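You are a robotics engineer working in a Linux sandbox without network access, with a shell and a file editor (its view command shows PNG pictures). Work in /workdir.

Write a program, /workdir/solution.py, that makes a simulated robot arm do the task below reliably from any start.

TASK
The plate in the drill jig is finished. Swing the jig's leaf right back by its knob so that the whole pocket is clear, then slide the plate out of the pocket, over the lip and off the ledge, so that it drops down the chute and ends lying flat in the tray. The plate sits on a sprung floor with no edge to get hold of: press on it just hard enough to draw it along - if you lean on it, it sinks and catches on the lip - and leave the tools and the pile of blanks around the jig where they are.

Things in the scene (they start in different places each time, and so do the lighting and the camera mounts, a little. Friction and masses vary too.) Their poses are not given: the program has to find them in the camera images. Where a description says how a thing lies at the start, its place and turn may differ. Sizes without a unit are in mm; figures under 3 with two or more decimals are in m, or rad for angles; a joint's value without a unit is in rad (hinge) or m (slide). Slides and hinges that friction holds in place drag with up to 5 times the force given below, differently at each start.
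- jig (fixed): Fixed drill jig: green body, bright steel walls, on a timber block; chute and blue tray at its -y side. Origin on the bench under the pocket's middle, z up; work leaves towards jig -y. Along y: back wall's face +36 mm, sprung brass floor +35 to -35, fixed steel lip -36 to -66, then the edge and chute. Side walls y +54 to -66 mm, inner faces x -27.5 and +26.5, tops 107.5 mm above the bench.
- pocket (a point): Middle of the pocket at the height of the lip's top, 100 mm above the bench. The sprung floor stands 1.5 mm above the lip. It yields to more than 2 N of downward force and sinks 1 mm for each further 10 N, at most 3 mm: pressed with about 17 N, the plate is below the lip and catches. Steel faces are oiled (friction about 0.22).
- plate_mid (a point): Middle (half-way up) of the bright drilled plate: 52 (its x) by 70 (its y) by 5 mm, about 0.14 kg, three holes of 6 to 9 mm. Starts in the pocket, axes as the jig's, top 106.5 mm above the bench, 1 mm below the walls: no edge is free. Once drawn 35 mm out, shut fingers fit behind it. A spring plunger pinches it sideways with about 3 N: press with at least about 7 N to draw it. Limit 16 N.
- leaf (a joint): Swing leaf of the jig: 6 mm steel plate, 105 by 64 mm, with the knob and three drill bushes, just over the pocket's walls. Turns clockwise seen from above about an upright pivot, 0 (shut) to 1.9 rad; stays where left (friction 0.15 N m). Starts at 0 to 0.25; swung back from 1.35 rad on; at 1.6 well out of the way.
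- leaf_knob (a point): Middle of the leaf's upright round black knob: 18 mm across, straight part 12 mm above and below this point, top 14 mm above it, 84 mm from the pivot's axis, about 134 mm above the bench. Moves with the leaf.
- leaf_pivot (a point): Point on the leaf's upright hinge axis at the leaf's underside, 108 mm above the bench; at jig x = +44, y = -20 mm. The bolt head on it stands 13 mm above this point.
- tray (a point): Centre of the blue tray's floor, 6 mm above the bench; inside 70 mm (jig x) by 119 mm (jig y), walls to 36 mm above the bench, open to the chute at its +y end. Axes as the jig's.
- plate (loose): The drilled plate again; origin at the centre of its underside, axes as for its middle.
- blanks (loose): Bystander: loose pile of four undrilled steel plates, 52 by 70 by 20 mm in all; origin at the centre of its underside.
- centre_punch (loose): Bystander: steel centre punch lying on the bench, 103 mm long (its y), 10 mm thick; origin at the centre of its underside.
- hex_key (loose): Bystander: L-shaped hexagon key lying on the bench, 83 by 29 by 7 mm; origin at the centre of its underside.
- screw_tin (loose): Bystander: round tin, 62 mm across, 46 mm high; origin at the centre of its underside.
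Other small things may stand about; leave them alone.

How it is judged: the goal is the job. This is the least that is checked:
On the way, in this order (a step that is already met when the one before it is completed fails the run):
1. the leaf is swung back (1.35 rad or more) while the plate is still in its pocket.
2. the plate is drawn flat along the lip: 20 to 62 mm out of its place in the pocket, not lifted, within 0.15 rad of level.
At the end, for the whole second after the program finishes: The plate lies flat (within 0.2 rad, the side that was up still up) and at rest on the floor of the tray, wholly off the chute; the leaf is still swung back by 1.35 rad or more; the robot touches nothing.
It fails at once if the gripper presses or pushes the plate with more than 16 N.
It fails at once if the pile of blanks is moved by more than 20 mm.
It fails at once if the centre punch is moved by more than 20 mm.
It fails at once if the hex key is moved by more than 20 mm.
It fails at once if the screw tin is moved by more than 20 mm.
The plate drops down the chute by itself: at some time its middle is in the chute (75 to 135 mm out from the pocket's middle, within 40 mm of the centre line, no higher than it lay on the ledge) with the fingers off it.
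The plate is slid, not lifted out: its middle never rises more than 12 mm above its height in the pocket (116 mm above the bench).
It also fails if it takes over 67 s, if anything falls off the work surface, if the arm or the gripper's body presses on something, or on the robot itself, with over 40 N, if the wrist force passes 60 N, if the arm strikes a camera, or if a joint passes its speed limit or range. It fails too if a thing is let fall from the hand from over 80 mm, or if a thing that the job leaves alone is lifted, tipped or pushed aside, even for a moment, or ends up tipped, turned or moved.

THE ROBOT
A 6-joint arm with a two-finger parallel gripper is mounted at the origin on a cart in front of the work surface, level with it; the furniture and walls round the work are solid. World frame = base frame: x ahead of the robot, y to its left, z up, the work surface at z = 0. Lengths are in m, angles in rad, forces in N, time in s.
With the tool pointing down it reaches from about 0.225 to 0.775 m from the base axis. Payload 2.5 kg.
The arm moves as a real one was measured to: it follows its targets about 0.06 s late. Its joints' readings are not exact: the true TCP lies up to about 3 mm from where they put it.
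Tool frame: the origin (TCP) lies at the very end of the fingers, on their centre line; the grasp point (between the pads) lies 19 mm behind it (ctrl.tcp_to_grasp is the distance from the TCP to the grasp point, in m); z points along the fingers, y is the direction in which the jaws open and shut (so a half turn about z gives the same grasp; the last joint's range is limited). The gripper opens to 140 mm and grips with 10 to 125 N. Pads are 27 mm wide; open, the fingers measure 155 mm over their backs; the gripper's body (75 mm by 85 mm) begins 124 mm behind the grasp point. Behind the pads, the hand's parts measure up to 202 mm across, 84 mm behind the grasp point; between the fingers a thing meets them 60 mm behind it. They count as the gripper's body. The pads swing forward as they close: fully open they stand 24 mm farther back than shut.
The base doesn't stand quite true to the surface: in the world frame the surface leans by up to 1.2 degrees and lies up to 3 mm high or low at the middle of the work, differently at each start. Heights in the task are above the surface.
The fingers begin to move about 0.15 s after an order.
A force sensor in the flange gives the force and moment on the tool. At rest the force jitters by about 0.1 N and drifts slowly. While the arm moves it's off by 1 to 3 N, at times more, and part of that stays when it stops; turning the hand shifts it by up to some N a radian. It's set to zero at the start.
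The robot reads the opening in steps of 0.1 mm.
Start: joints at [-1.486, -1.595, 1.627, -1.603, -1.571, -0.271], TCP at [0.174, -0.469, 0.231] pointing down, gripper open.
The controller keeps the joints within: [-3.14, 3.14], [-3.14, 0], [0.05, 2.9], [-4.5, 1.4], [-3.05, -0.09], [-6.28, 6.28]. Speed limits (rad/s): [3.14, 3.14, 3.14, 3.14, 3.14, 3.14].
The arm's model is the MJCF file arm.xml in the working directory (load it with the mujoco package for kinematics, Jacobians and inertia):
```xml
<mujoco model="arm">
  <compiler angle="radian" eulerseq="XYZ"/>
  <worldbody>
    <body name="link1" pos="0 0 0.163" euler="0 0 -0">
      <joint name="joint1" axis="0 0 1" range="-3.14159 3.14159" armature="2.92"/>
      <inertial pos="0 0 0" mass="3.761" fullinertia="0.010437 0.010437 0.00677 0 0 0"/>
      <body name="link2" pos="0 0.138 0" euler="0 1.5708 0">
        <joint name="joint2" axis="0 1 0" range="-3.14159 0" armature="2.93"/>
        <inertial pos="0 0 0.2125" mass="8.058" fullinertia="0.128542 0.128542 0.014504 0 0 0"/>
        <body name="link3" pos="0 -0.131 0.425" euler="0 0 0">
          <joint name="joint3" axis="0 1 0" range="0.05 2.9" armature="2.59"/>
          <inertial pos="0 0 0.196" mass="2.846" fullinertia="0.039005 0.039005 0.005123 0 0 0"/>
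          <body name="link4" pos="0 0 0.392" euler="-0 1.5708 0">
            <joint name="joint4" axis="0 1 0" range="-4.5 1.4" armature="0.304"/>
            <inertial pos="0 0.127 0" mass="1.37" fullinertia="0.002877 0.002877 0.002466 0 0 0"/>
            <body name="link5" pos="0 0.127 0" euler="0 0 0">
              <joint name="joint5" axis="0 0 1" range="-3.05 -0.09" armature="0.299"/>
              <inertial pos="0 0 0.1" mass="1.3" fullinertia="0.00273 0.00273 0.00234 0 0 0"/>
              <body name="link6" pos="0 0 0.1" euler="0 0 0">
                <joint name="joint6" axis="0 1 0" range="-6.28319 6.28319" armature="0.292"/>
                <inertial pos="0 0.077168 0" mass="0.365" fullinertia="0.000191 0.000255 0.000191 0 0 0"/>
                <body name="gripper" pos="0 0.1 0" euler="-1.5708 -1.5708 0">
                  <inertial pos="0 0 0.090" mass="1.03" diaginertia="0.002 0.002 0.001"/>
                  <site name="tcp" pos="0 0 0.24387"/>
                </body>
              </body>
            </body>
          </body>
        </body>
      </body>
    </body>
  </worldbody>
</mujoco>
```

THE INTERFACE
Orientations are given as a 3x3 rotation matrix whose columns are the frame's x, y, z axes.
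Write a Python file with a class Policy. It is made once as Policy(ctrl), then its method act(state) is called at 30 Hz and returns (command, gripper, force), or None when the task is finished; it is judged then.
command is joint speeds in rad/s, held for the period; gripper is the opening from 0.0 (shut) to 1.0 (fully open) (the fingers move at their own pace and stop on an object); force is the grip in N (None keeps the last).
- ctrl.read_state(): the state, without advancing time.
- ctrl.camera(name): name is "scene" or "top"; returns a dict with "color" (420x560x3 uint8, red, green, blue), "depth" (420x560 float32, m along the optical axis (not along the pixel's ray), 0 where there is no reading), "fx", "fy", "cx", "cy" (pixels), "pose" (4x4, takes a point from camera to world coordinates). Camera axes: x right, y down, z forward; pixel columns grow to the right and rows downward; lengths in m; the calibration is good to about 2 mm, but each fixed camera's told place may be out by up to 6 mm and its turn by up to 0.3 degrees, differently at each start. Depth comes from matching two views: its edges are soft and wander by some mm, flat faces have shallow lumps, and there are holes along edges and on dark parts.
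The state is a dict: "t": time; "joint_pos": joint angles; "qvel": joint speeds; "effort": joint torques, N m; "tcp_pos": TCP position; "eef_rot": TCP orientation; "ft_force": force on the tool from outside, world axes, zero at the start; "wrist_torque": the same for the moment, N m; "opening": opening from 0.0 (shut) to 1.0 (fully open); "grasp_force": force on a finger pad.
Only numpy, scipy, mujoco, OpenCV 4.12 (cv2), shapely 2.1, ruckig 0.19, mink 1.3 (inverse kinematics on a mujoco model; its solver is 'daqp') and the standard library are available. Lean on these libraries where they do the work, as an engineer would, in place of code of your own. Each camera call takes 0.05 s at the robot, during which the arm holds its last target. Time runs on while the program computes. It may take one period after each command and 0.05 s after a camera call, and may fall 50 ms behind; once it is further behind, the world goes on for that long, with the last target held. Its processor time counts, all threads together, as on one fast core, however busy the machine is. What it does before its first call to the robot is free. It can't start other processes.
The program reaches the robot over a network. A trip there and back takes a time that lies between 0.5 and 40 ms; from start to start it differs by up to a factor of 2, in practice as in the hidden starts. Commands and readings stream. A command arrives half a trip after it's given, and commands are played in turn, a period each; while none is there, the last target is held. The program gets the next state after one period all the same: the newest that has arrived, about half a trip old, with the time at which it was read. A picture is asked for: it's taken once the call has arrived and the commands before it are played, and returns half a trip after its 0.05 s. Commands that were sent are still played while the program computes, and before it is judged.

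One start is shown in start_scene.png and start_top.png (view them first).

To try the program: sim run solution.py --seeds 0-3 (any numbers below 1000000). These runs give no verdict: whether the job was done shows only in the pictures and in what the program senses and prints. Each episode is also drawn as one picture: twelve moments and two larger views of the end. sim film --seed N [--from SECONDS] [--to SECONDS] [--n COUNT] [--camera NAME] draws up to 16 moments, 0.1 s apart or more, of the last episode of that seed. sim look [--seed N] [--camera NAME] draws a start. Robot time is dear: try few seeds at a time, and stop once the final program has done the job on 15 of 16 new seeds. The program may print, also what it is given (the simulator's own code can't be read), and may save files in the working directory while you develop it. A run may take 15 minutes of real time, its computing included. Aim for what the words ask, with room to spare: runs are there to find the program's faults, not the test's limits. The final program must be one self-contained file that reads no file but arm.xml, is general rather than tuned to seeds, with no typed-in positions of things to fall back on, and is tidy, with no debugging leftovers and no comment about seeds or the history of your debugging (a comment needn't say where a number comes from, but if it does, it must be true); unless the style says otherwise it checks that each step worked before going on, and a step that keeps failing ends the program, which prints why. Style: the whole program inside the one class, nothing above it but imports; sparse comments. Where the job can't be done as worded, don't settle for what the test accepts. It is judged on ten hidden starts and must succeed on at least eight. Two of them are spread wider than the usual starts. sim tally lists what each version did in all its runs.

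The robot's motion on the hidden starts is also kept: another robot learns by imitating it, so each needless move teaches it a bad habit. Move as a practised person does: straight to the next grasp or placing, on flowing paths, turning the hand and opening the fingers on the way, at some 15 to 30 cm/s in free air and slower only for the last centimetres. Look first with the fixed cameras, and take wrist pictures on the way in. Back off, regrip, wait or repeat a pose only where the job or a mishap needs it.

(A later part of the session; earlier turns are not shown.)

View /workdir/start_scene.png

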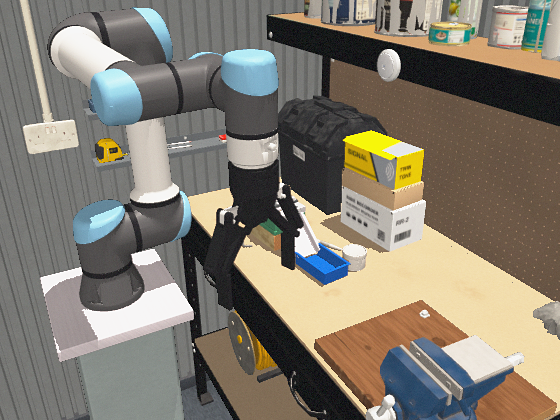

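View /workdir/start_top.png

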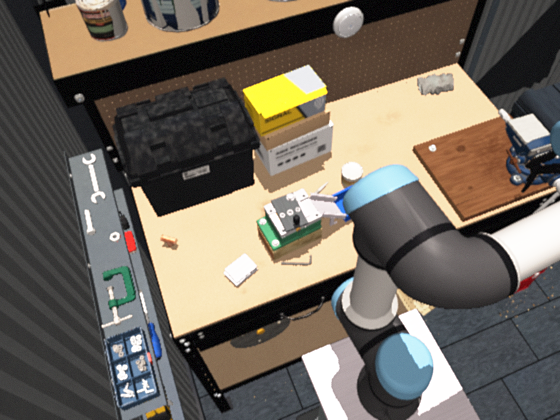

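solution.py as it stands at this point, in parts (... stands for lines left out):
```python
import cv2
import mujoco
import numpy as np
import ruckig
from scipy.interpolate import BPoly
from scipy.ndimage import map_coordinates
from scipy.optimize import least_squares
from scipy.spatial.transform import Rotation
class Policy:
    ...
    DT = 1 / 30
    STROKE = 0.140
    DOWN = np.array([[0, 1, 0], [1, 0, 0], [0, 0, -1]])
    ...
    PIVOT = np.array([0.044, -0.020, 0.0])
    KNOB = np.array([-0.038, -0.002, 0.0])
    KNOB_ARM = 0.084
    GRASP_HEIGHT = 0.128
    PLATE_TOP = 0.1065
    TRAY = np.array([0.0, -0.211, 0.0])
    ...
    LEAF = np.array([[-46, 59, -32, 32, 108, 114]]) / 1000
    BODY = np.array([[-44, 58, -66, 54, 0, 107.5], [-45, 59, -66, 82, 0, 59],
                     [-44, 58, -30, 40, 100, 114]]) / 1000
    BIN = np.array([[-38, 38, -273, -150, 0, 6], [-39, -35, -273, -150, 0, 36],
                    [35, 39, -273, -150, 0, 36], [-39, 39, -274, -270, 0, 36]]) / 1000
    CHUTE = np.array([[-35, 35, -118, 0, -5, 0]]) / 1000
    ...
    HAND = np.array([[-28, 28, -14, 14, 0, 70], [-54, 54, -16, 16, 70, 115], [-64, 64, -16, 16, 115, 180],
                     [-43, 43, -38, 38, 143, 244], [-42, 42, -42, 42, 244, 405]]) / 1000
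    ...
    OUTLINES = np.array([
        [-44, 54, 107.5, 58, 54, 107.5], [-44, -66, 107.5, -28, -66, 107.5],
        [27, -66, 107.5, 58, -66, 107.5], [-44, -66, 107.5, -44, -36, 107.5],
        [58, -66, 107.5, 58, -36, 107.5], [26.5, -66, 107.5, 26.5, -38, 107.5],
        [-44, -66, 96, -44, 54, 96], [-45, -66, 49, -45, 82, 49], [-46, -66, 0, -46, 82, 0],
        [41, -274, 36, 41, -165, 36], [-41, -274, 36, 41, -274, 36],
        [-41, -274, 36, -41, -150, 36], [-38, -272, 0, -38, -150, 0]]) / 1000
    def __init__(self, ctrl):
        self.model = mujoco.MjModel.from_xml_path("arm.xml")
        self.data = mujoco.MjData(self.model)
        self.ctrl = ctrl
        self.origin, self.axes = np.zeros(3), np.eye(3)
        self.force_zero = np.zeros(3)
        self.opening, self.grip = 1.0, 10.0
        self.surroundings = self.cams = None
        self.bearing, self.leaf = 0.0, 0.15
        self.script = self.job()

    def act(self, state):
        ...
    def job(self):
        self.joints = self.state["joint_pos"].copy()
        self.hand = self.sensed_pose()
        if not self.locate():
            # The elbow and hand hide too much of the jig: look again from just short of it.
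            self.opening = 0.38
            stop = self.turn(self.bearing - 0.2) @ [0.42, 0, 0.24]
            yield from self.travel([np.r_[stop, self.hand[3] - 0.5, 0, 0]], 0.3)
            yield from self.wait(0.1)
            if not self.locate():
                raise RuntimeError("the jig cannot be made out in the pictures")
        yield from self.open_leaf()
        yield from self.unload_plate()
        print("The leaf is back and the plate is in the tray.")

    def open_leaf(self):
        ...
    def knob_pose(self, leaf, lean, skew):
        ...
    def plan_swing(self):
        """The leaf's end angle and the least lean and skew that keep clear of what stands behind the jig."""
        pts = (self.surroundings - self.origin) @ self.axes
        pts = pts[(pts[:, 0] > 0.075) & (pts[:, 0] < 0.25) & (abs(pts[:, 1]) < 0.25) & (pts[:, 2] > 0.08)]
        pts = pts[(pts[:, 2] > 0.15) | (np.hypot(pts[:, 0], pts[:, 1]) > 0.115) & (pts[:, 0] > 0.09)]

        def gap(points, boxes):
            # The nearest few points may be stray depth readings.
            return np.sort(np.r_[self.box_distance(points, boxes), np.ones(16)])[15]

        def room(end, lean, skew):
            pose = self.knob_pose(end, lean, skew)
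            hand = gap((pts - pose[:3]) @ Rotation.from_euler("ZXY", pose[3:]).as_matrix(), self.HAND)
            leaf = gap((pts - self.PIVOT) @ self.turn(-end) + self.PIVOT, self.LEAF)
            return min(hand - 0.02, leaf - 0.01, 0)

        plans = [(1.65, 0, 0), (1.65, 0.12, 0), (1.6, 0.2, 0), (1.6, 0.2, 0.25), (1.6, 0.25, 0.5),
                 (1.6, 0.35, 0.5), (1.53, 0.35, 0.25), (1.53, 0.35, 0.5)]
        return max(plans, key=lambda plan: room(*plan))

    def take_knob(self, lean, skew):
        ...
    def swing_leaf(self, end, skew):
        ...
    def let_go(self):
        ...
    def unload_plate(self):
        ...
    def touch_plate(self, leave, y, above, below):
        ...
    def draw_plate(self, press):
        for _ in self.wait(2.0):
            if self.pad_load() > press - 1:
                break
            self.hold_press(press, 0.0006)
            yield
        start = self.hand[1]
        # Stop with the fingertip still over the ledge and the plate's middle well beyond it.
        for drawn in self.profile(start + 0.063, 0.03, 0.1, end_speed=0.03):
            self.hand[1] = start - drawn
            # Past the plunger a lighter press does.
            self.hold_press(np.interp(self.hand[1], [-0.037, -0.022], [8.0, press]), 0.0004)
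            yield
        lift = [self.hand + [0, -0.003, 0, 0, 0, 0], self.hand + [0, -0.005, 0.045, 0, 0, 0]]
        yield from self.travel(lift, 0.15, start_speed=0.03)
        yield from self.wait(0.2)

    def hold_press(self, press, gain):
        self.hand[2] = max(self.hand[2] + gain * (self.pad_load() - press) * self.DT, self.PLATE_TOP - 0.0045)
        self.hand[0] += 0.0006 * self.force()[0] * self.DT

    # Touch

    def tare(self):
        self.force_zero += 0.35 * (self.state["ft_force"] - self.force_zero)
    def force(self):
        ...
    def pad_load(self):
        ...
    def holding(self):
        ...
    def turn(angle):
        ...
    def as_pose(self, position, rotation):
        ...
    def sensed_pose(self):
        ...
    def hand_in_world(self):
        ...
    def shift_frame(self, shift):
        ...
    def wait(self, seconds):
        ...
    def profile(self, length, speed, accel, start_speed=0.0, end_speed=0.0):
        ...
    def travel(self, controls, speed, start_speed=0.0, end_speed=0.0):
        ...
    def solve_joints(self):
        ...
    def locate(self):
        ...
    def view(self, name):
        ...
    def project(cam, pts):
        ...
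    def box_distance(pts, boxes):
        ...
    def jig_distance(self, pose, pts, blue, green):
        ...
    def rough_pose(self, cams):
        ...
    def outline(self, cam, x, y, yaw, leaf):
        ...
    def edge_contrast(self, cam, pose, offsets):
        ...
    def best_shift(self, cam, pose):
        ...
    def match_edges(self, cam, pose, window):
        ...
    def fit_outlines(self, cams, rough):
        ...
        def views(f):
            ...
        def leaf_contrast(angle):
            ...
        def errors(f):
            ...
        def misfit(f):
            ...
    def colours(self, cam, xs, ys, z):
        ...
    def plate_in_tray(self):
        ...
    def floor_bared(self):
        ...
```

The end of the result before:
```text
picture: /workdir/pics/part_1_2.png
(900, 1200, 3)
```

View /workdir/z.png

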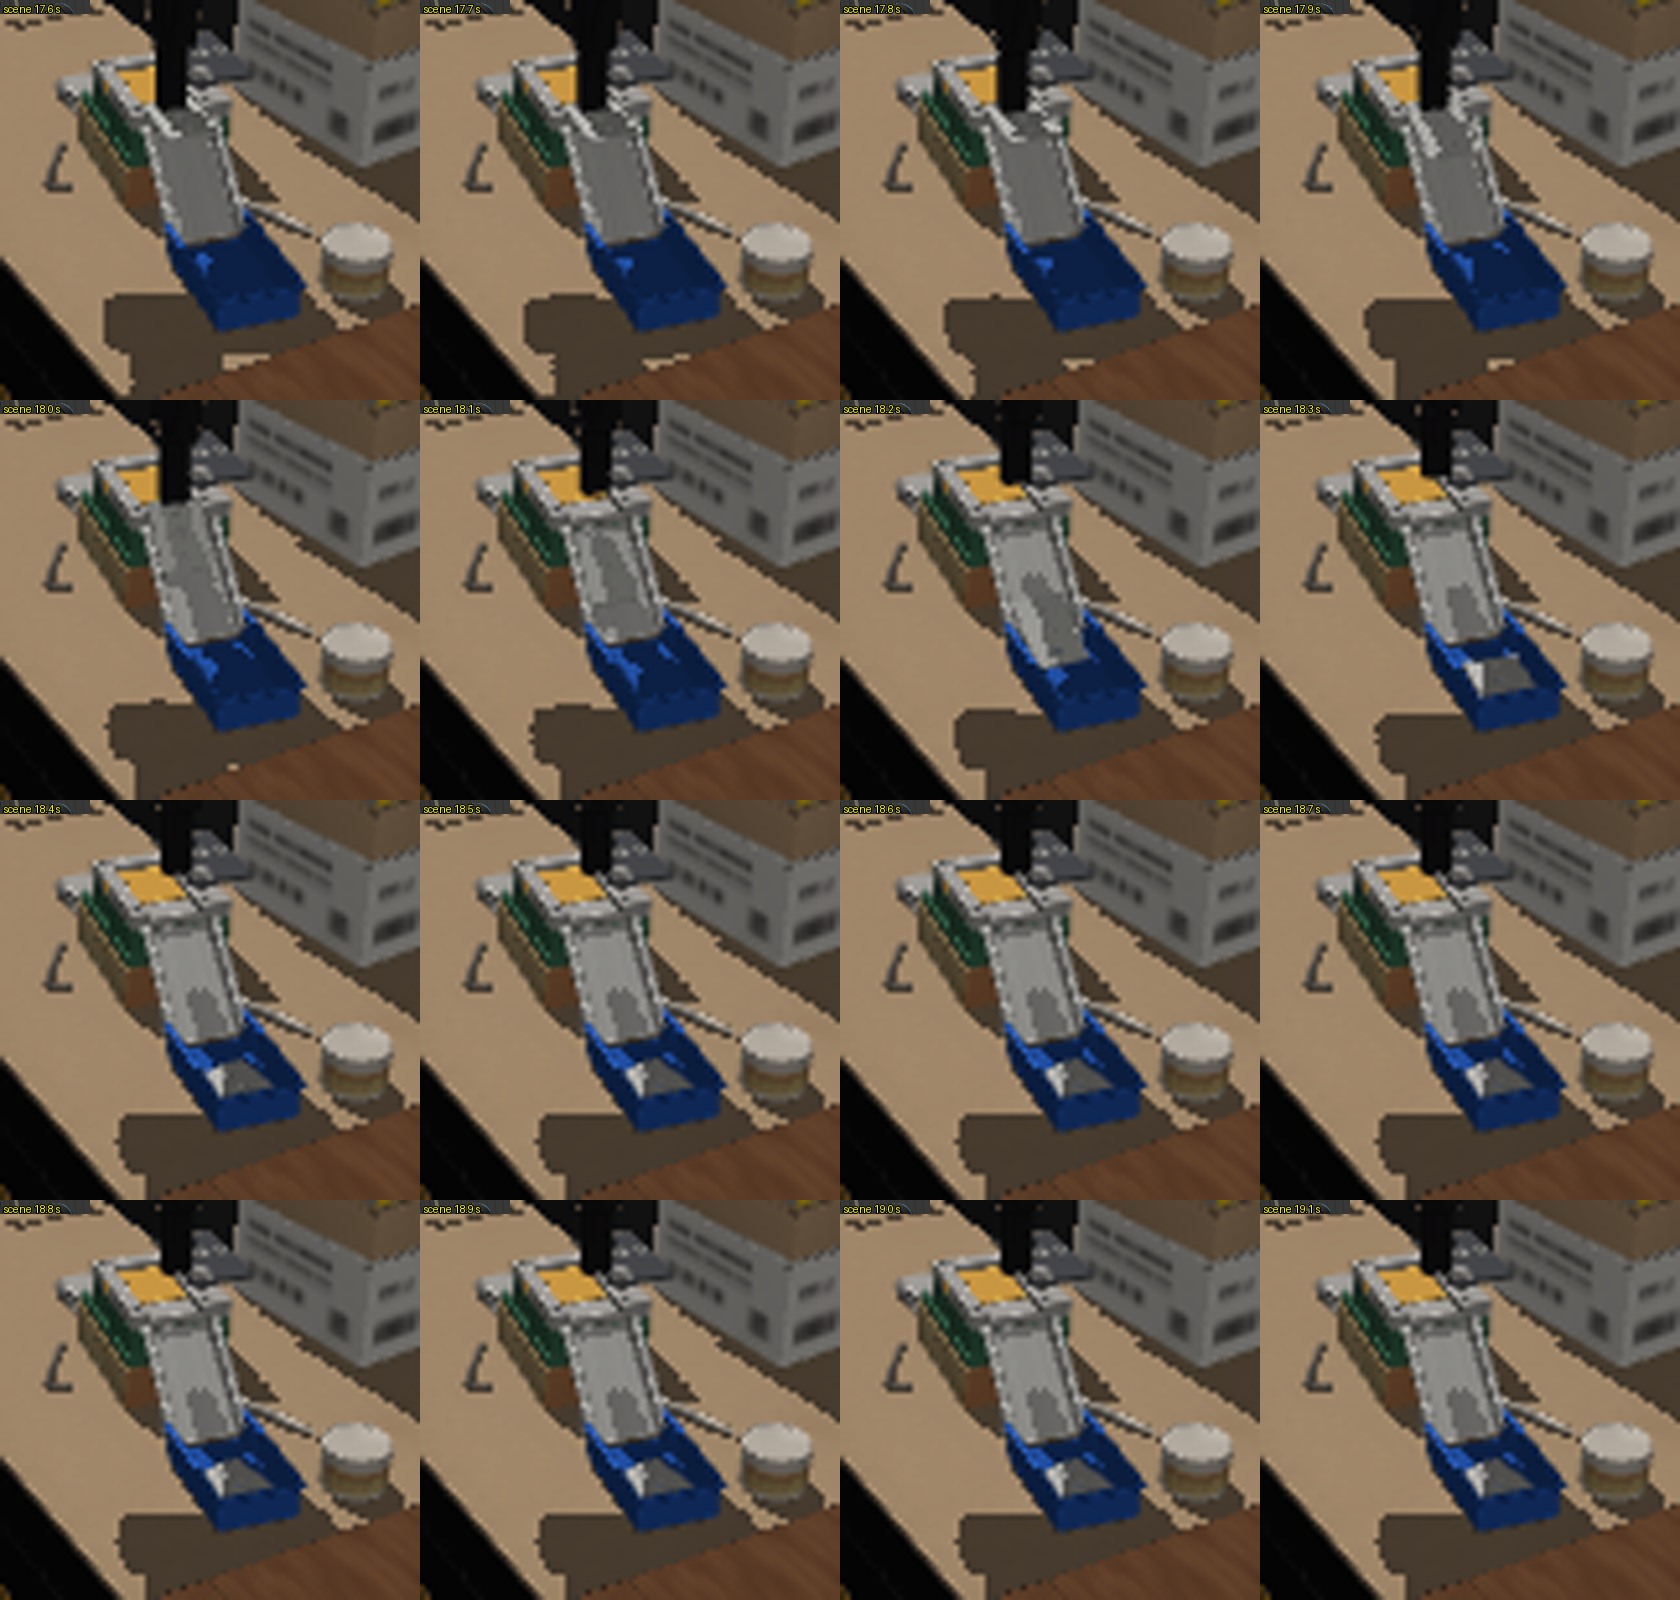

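```bash
cd /workdir; python - <<'E'
s=open('solution.py').read()
def R(a,b):
    global s
    assert s.count(a)==1,a
    s=s.replace(a,b)
R("[0, -0.005, 0.045, 0, 0, 0]","[0, -0.005, 0.06, 0, 0, 0]")
R("start_speed=0.03)\n        yield from self.wait(0.2)","start_speed=0.03)\n        yield from self.wait(0.3)")
R("""        pts = pts[(pts[:, 0] > 0.075) & (pts[:, 0] < 0.25) & (abs(pts[:, 1]) < 0.25) & (pts[:, 2] > 0.08)]
        pts = pts[(pts[:, 2] > 0.15) | (np.hypot(pts[:, 0], pts[:, 1]) > 0.115) & (pts[:, 0] > 0.09)]
""","""        x, y, z = pts.T
        own = (z < 0.15) & ((np.hypot(x, y) < 0.115) | (x < 0.09))
        pts = pts[(x > 0.075) & (x < 0.25) & (abs(y) < 0.25) & (z > 0.08) & ~own]
""")
R("        self.bearing, self.leaf = 0.0, 0.15\n","        self.bearing, self.leaf, self.hardest = 0.0, 0.15, 0.0\n")
R("""    def hold_press(self, press, gain):
""","""    def hold_press(self, press, gain):
        self.hardest = max(self.hardest, self.pad_load())
""")
R('''print("The leaf is back and the plate is in the tray.")''','''print(f"Done: leaf at {self.leaf:.2f} rad, plate in the tray, pressed with at most {self.hardest:.1f} N.")''')
open('solution.py','w').write(s)
E
awk 'length>120' solution.py; sim run solution.py --seeds 100-107 | tee r1.txt | grep -v -e drawn -e printed
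cat > ze.py <<'E'
import cv2,numpy as np,sys,re
T=[]
for f in re.findall(r'picture: (\S+)',open(sys.argv[1]).read()):
    b=cv2.imread(f)[675:];b=(255*(b/255.)**.7).astype(np.uint8)
    t=np.hstack([cv2.resize(b[130:300,230:450],None,fx=2.2,fy=2.2,interpolation=cv2.INTER_CUBIC),cv2.resize(b[185:355,830:1040],None,fx=2.2,fy=2.2,interpolation=cv2.INTER_CUBIC)]);cv2.putText(t,f[-7:-4],(5,20),0,.7,(0,0,255),2);T.append(t)
cv2.imwrite('z.png',np.vstack([np.hstack(T[i:i+2]) for i in range(0,len(T),2)]))
E
python ze.py r1.txt
```

View /workdir/z.png

```text
seed 100: ran (14.09 s, 0.44 s of it while the program computed)
  peaks (forces smoothed over 0.04 s; joint_speed as a share of its limit): {'wrist_N': 13.41, 'joint_speed': 0.52}
    Done: leaf at 1.65 rad, plate in the tray, pressed with at most 11.9 N.
seed 101: ran (13.78 s, 0.39 s of it while the program computed)
  peaks (forces smoothed over 0.04 s; joint_speed as a share of its limit): {'wrist_N': 12.75, 'joint_speed': 0.52}
    Done: leaf at 1.64 rad, plate in the tray, pressed with at most 12.0 N.
seed 102: ran (14.19 s, 0.4 s of it while the program computed)
  peaks (forces smoothed over 0.04 s; joint_speed as a share of its limit): {'wrist_N': 20.01, 'joint_speed': 0.51}
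    Done: leaf at 1.64 rad, plate in the tray, pressed with at most 12.2 N.
seed 103: ran (13.57 s, 0.38 s of it while the program computed)
  peaks (forces smoothed over 0.04 s; joint_speed as a share of its limit): {'wrist_N': 12.5, 'joint_speed': 0.53}
    Done: leaf at 1.64 rad, plate in the tray, pressed with at most 12.0 N.
seed 104: ran (13.76 s, 0.3 s of it while the program computed)
  peaks (forces smoothed over 0.04 s; joint_speed as a share of its limit): {'wrist_N': 20.23, 'joint_speed': 0.49}
    Done: leaf at 1.65 rad, plate in the tray, pressed with at most 11.9 N.
seed 105: ran (14.07 s, 0.28 s of it while the program computed)
  peaks (forces smoothed over 0.04 s; joint_speed as a share of its limit): {'wrist_N': 20.25, 'joint_speed': 0.51}
    Done: leaf at 1.64 rad, plate in the tray, pressed with at most 12.4 N.
seed 106: ran (14.03 s, 0.44 s of it while the program computed)
  peaks (forces smoothed over 0.04 s; joint_speed as a share of its limit): {'wrist_N': 12.81, 'joint_speed': 0.53}
    Done: leaf at 1.64 rad, plate in the tray, pressed with at most 12.1 N.
seed 107: ran (13.56 s, 0.33 s of it while the program computed)
  peaks (forces smoothed over 0.04 s; joint_speed as a share of its limit): {'wrist_N': 17.38, 'joint_speed': 0.51}
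    Done: leaf at 1.65 rad, plate in the tray, pressed with at most 11.8 N.
8 run
```

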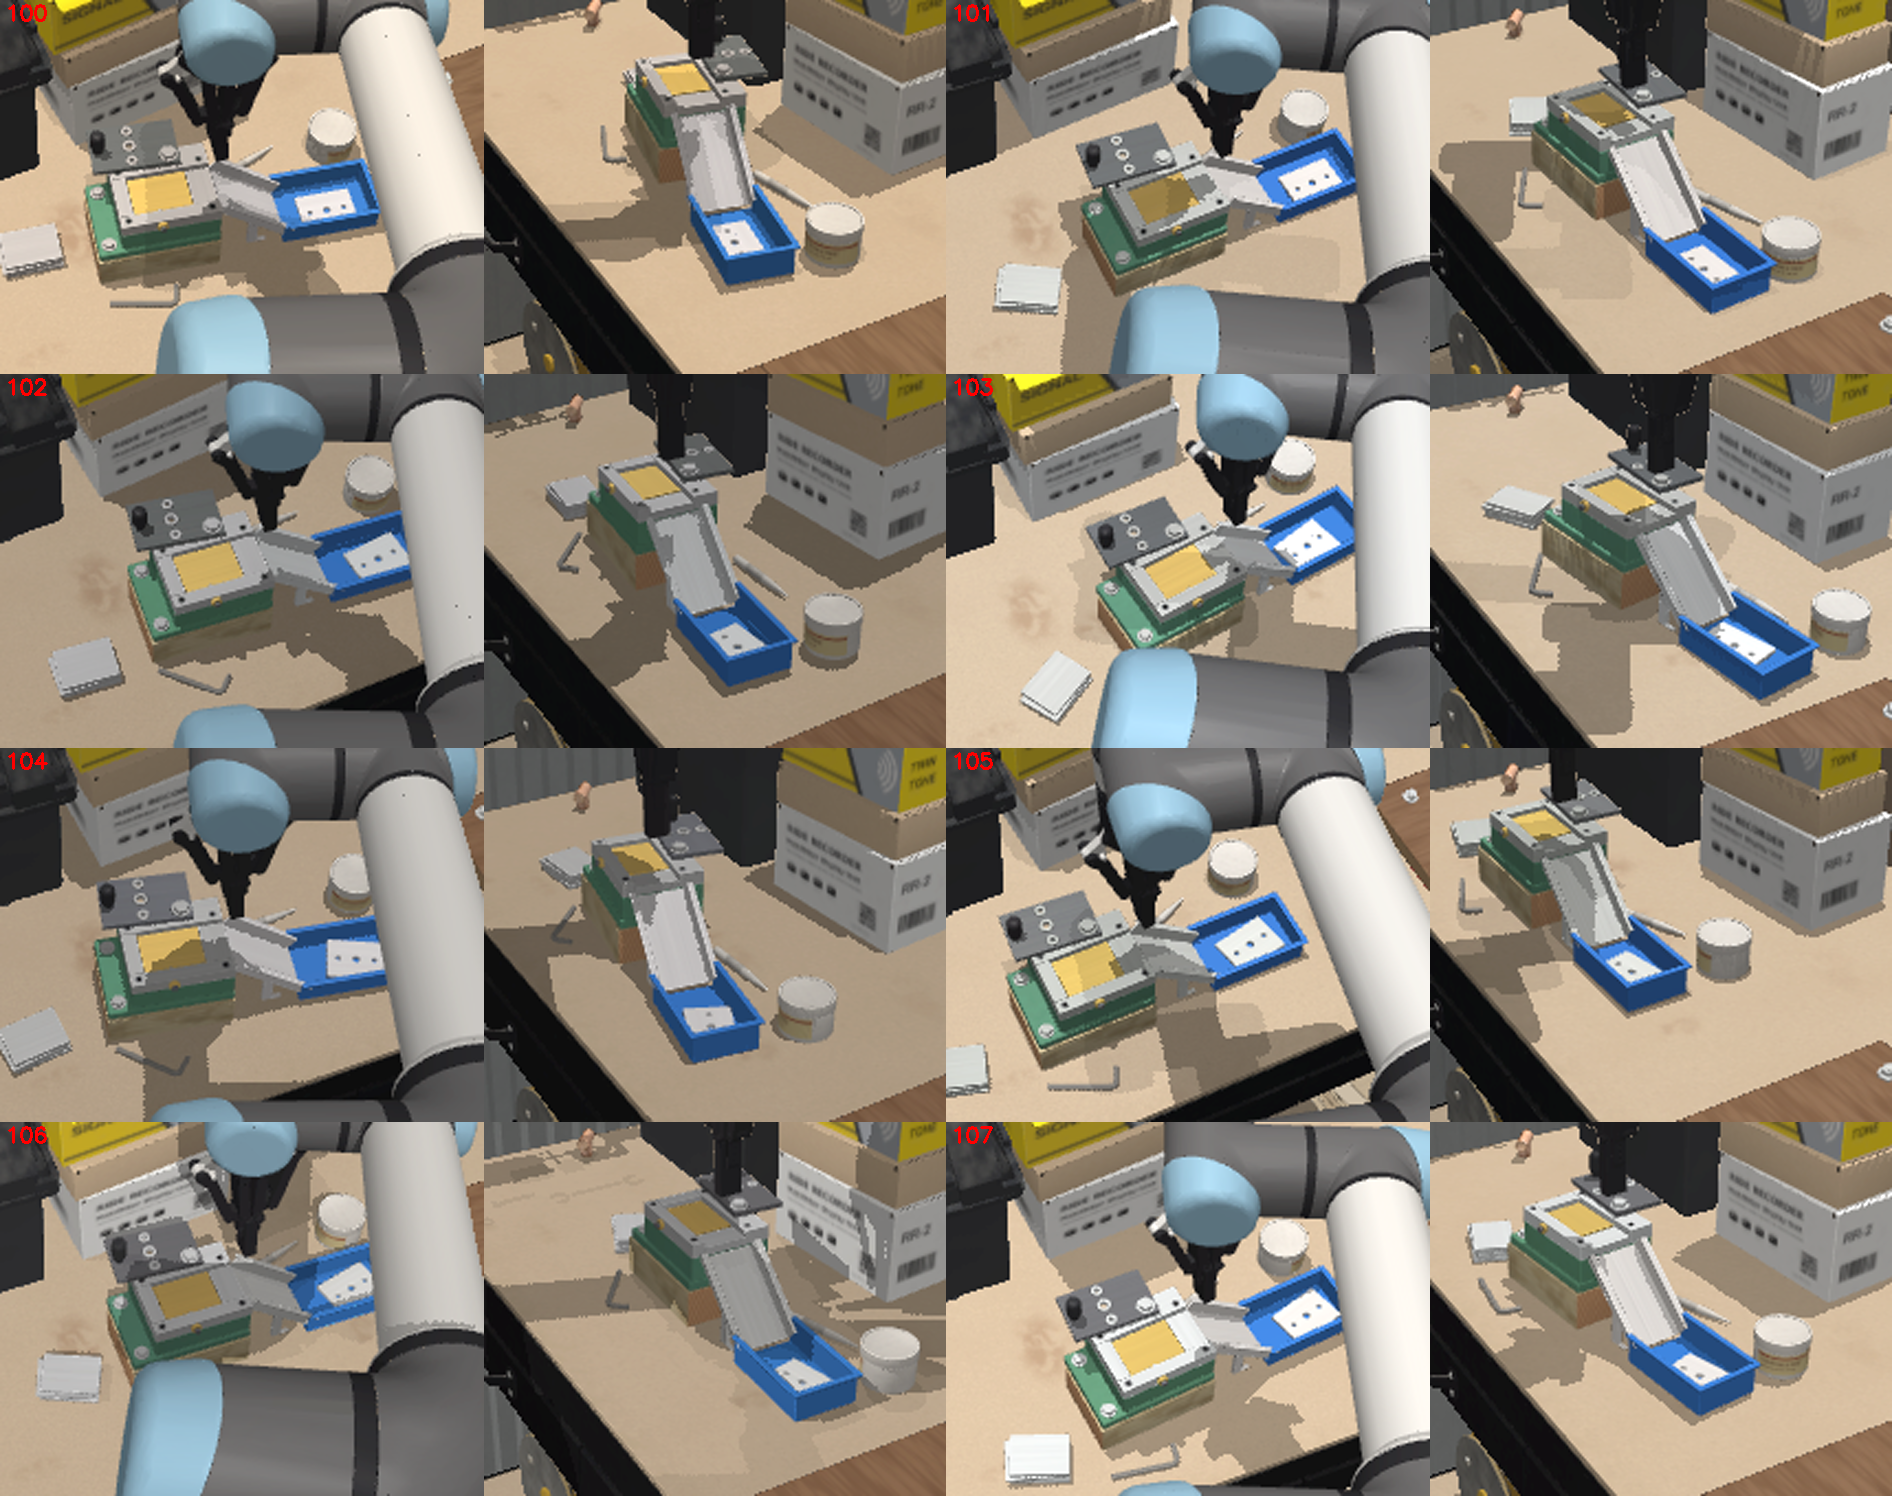

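```bash
cd /workdir; sim film --seed 103 --from 11.4 --to 12.5 --n 12 --camera scene; python - <<'E'
import cv2,glob,os,numpy as np,re
f=max(glob.glob('pics/part*'),key=os.path.getmtime);im=cv2.imread(f);h,w=225,300
T=[]
for i in range(12):
    t=im[i//4*h:(i//4+1)*h,i%4*w:(i%4+1)*w];c=cv2.resize(t[int(.45*h):int(.8*h),int(.47*w):int(.74*w)],(420,400),interpolation=cv2.INTER_CUBIC);c[:14,:90]=t[:14,:90];T.append(c)
b=cv2.imread(glob.glob('pics/film_*_103.png')[0])[675:]
e=np.hstack([cv2.resize(b[180:240,345:435],(840,560),interpolation=cv2.INTER_CUBIC),cv2.resize(b[270:336,912:1011],(840,560),interpolation=cv2.INTER_CUBIC)])
cv2.imwrite('z.png',np.vstack([np.hstack(T[i:i+4]) for i in range(0,12,4)]+[e]))
E
```

View /workdir/z.png

```text
picture: /workdir/pics/part_2_103.png
```

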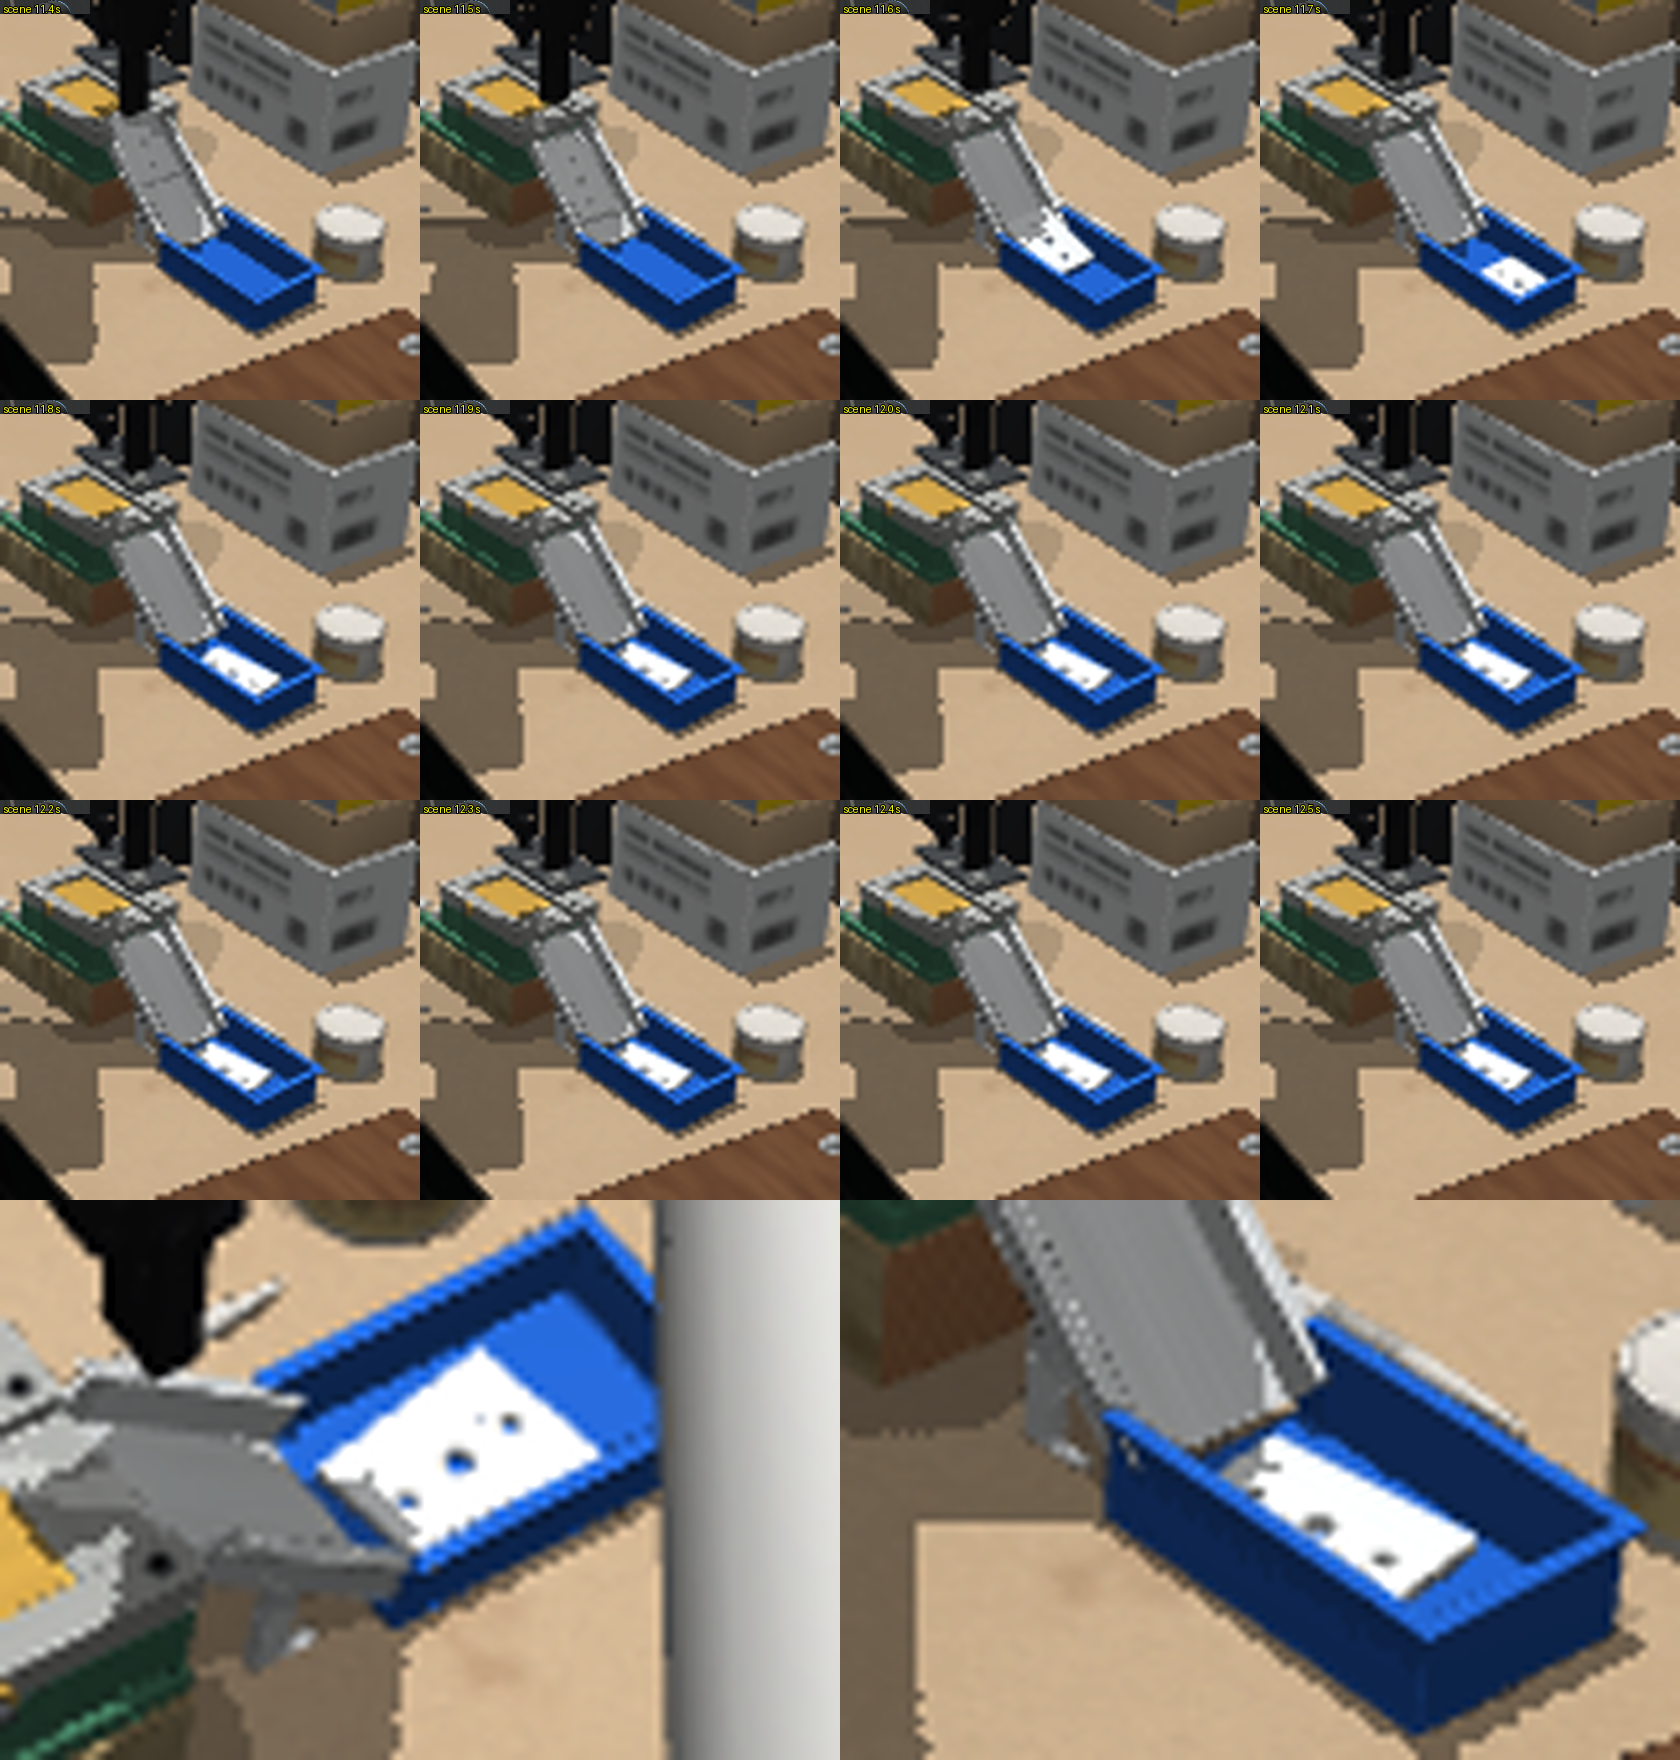

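```bash
cd /workdir; sim run solution.py --seeds 108-115 | tee r2.txt | grep -v -e drawn -e printed; python ze.py r2.txt
```

View /workdir/z.png

```text
seed 108: ran (13.55 s, 0.39 s of it while the program computed)
  peaks (forces smoothed over 0.04 s; joint_speed as a share of its limit): {'wrist_N': 12.68, 'joint_speed': 0.53}
    Done: leaf at 1.64 rad, plate in the tray, pressed with at most 11.8 N.
seed 109: ran (13.52 s, 0.42 s of it while the program computed)
  peaks (forces smoothed over 0.04 s; joint_speed as a share of its limit): {'wrist_N': 12.86, 'joint_speed': 0.49}
    Done: leaf at 1.65 rad, plate in the tray, pressed with at most 11.9 N.
seed 110: ran (13.9 s, 0.38 s of it while the program computed)
  peaks (forces smoothed over 0.04 s; joint_speed as a share of its limit): {'wrist_N': 20.65, 'joint_speed': 0.52}
    Done: leaf at 1.65 rad, plate in the tray, pressed with at most 11.9 N.
seed 111: ran (13.43 s, 0.41 s of it while the program computed)
  peaks (forces smoothed over 0.04 s; joint_speed as a share of its limit): {'wrist_N': 12.58, 'joint_speed': 0.51}
    Done: leaf at 1.64 rad, plate in the tray, pressed with at most 12.0 N.
seed 112: ran (14.02 s, 0.27 s of it while the program computed)
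  peaks (forces smoothed over 0.04 s; joint_speed as a share of its limit): {'wrist_N': 12.84, 'joint_speed': 0.49}
    Done: leaf at 1.64 rad, plate in the tray, pressed with at most 12.1 N.
seed 113: ran (13.74 s, 0.42 s of it while the program computed)
  peaks (forces smoothed over 0.04 s; joint_speed as a share of its limit): {'wrist_N': 16.9, 'joint_speed': 0.51}
    Done: leaf at 1.64 rad, plate in the tray, pressed with at most 12.1 N.
seed 114: ran (14.95 s, 0.49 s of it while the program computed)
  peaks (forces smoothed over 0.04 s; joint_speed as a share of its limit): {'wrist_N': 20.1, 'joint_speed': 0.52}
    Done: leaf at 1.64 rad, plate in the tray, pressed with at most 12.0 N.
seed 115: ran (13.53 s, 0.34 s of it while the program computed)
  peaks (forces smoothed over 0.04 s; joint_speed as a share of its limit): {'wrist_N': 12.71, 'joint_speed': 0.52}
    Done: leaf at 1.65 rad, plate in the tray, pressed with at most 11.9 N.
8 run
```

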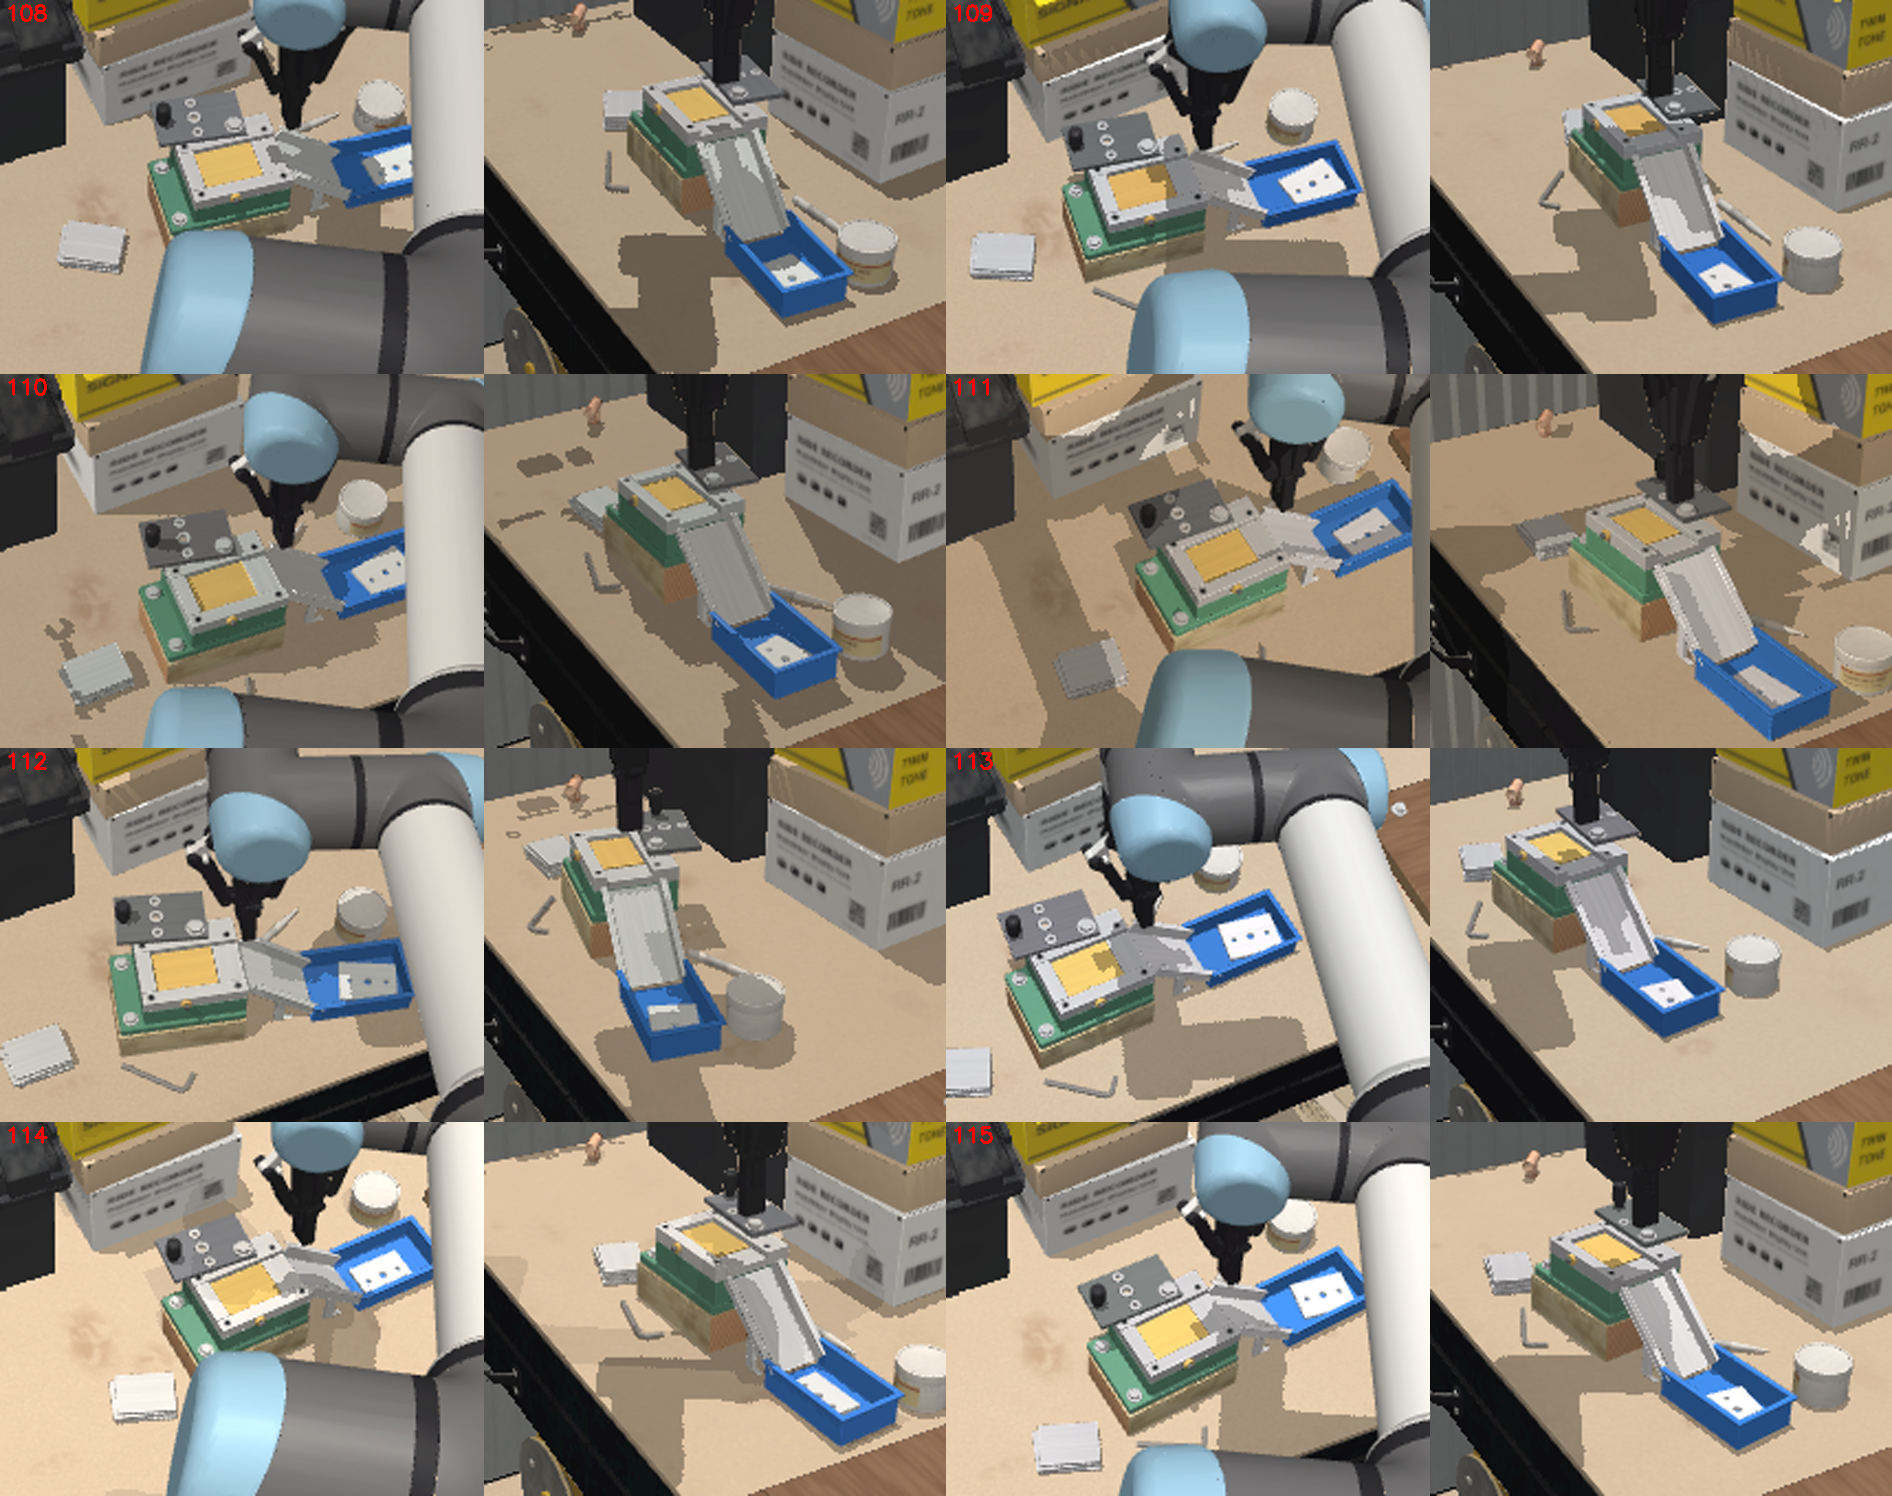

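```bash
cd /workdir; python - <<'E'
import cv2,glob,numpy as np
im=cv2.imread(glob.glob('pics/film_*_114.png')[0]);b=im[675:]
e=np.hstack([cv2.resize(b[160:226,350:440],(600,440),interpolation=cv2.INTER_CUBIC),cv2.resize(b[275:341,940:1030],(600,440),interpolation=cv2.INTER_CUBIC)])
cv2.imwrite('z.png',np.vstack([im[:675],e]))
E
sim tally; grep -n "open(\|pickle\|seed\|dbg" solution.py; head -12 solution.py
```

View /workdir/z.png

```text
version 1, grab.py: 8 runs, on seeds 0-7; peak wrist force 0 N, highest fall 0 mm, largest shift of a thing to be left alone 0 mm
version 2, e1.py: 4 runs, on seeds 2-5; peak wrist force 1 N, highest fall 0 mm, largest shift of a thing to be left alone 0 mm
version 3, dev.py: 2 runs, on seeds 2-3; peak wrist force 13 N, highest fall 0 mm, largest shift of a thing to be left alone 0 mm
version 4, dev.py: 3 runs, on seeds 2-4; peak wrist force 21 N, highest fall 18 mm, largest shift of a thing to be left alone 0 mm
version 5, dev.py: 4 runs, on seeds 0-1,5,7; peak wrist force 14 N, highest fall 17 mm, largest shift of a thing to be left alone 0 mm
version 6, f1.py: 1 runs, on seeds 6; peak wrist force 20 N, highest fall 13 mm, largest shift of a thing to be left alone 0 mm
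version 7, f2.py: 1 runs, on seeds 3; peak wrist force 14 N, highest fall 16 mm, largest shift of a thing to be left alone 0 mm
version 8, f1.py: 1 runs, on seeds 2; peak wrist force 14 N, highest fall 15 mm, largest shift of a thing to be left alone 0 mm
version 9, solution.py as it stands: 16 runs, on seeds 100-115; peak wrist force 21 N, highest fall 19 mm, largest shift of a thing to be left alone 0 mm
import cv2
import mujoco
import numpy as np
import ruckig
from scipy.interpolate import BPoly
from scipy.ndimage import map_coordinates
from scipy.optimize import least_squares
from scipy.spatial.transform import Rotation


class Policy:
    """Finds the jig, swings its leaf back, and draws the plate off the ledge in one stroke.
```

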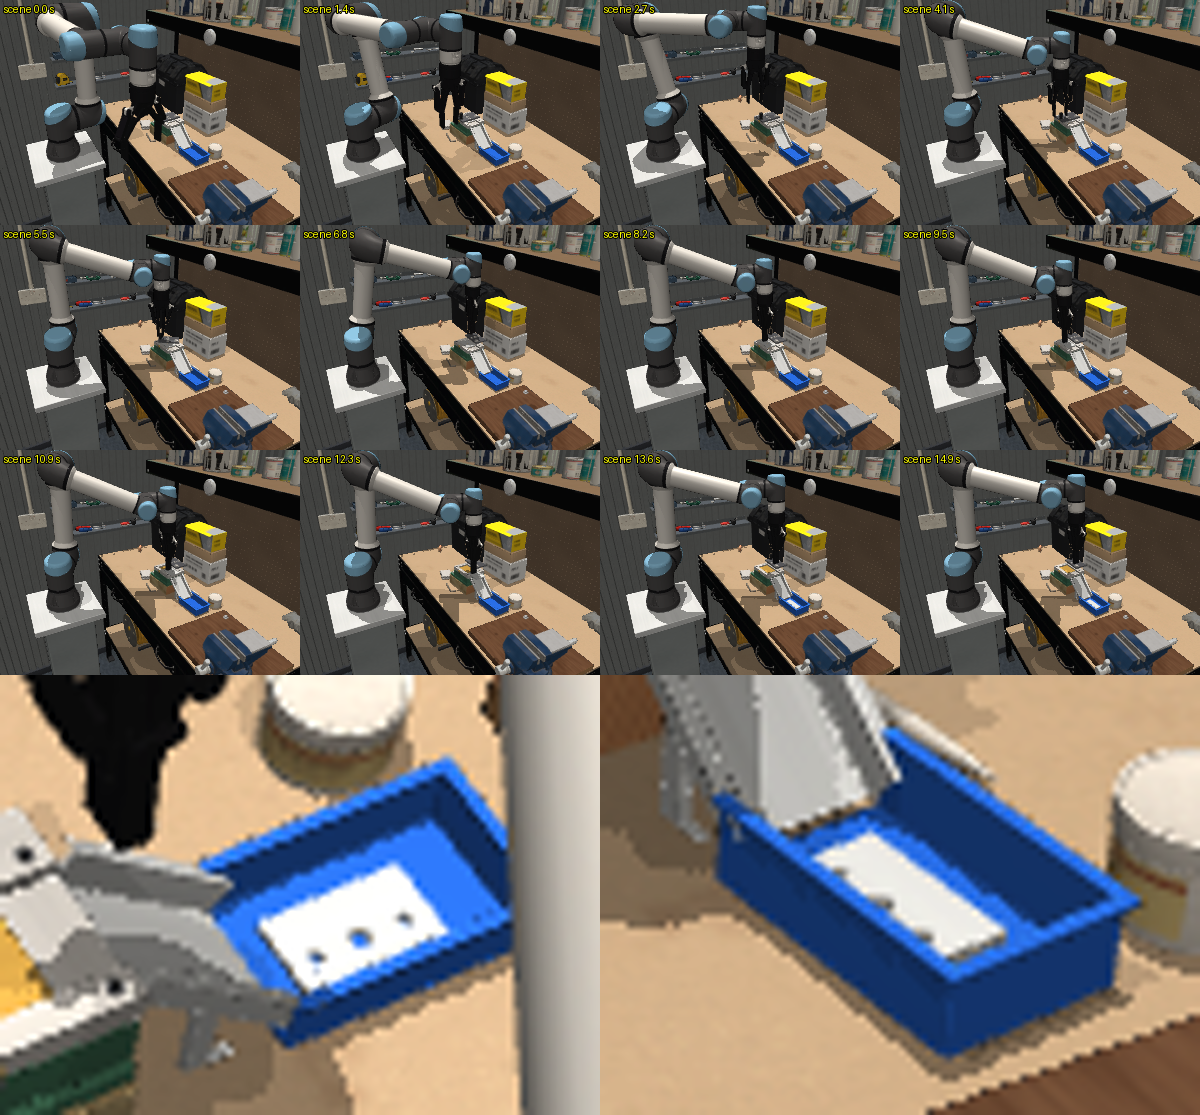

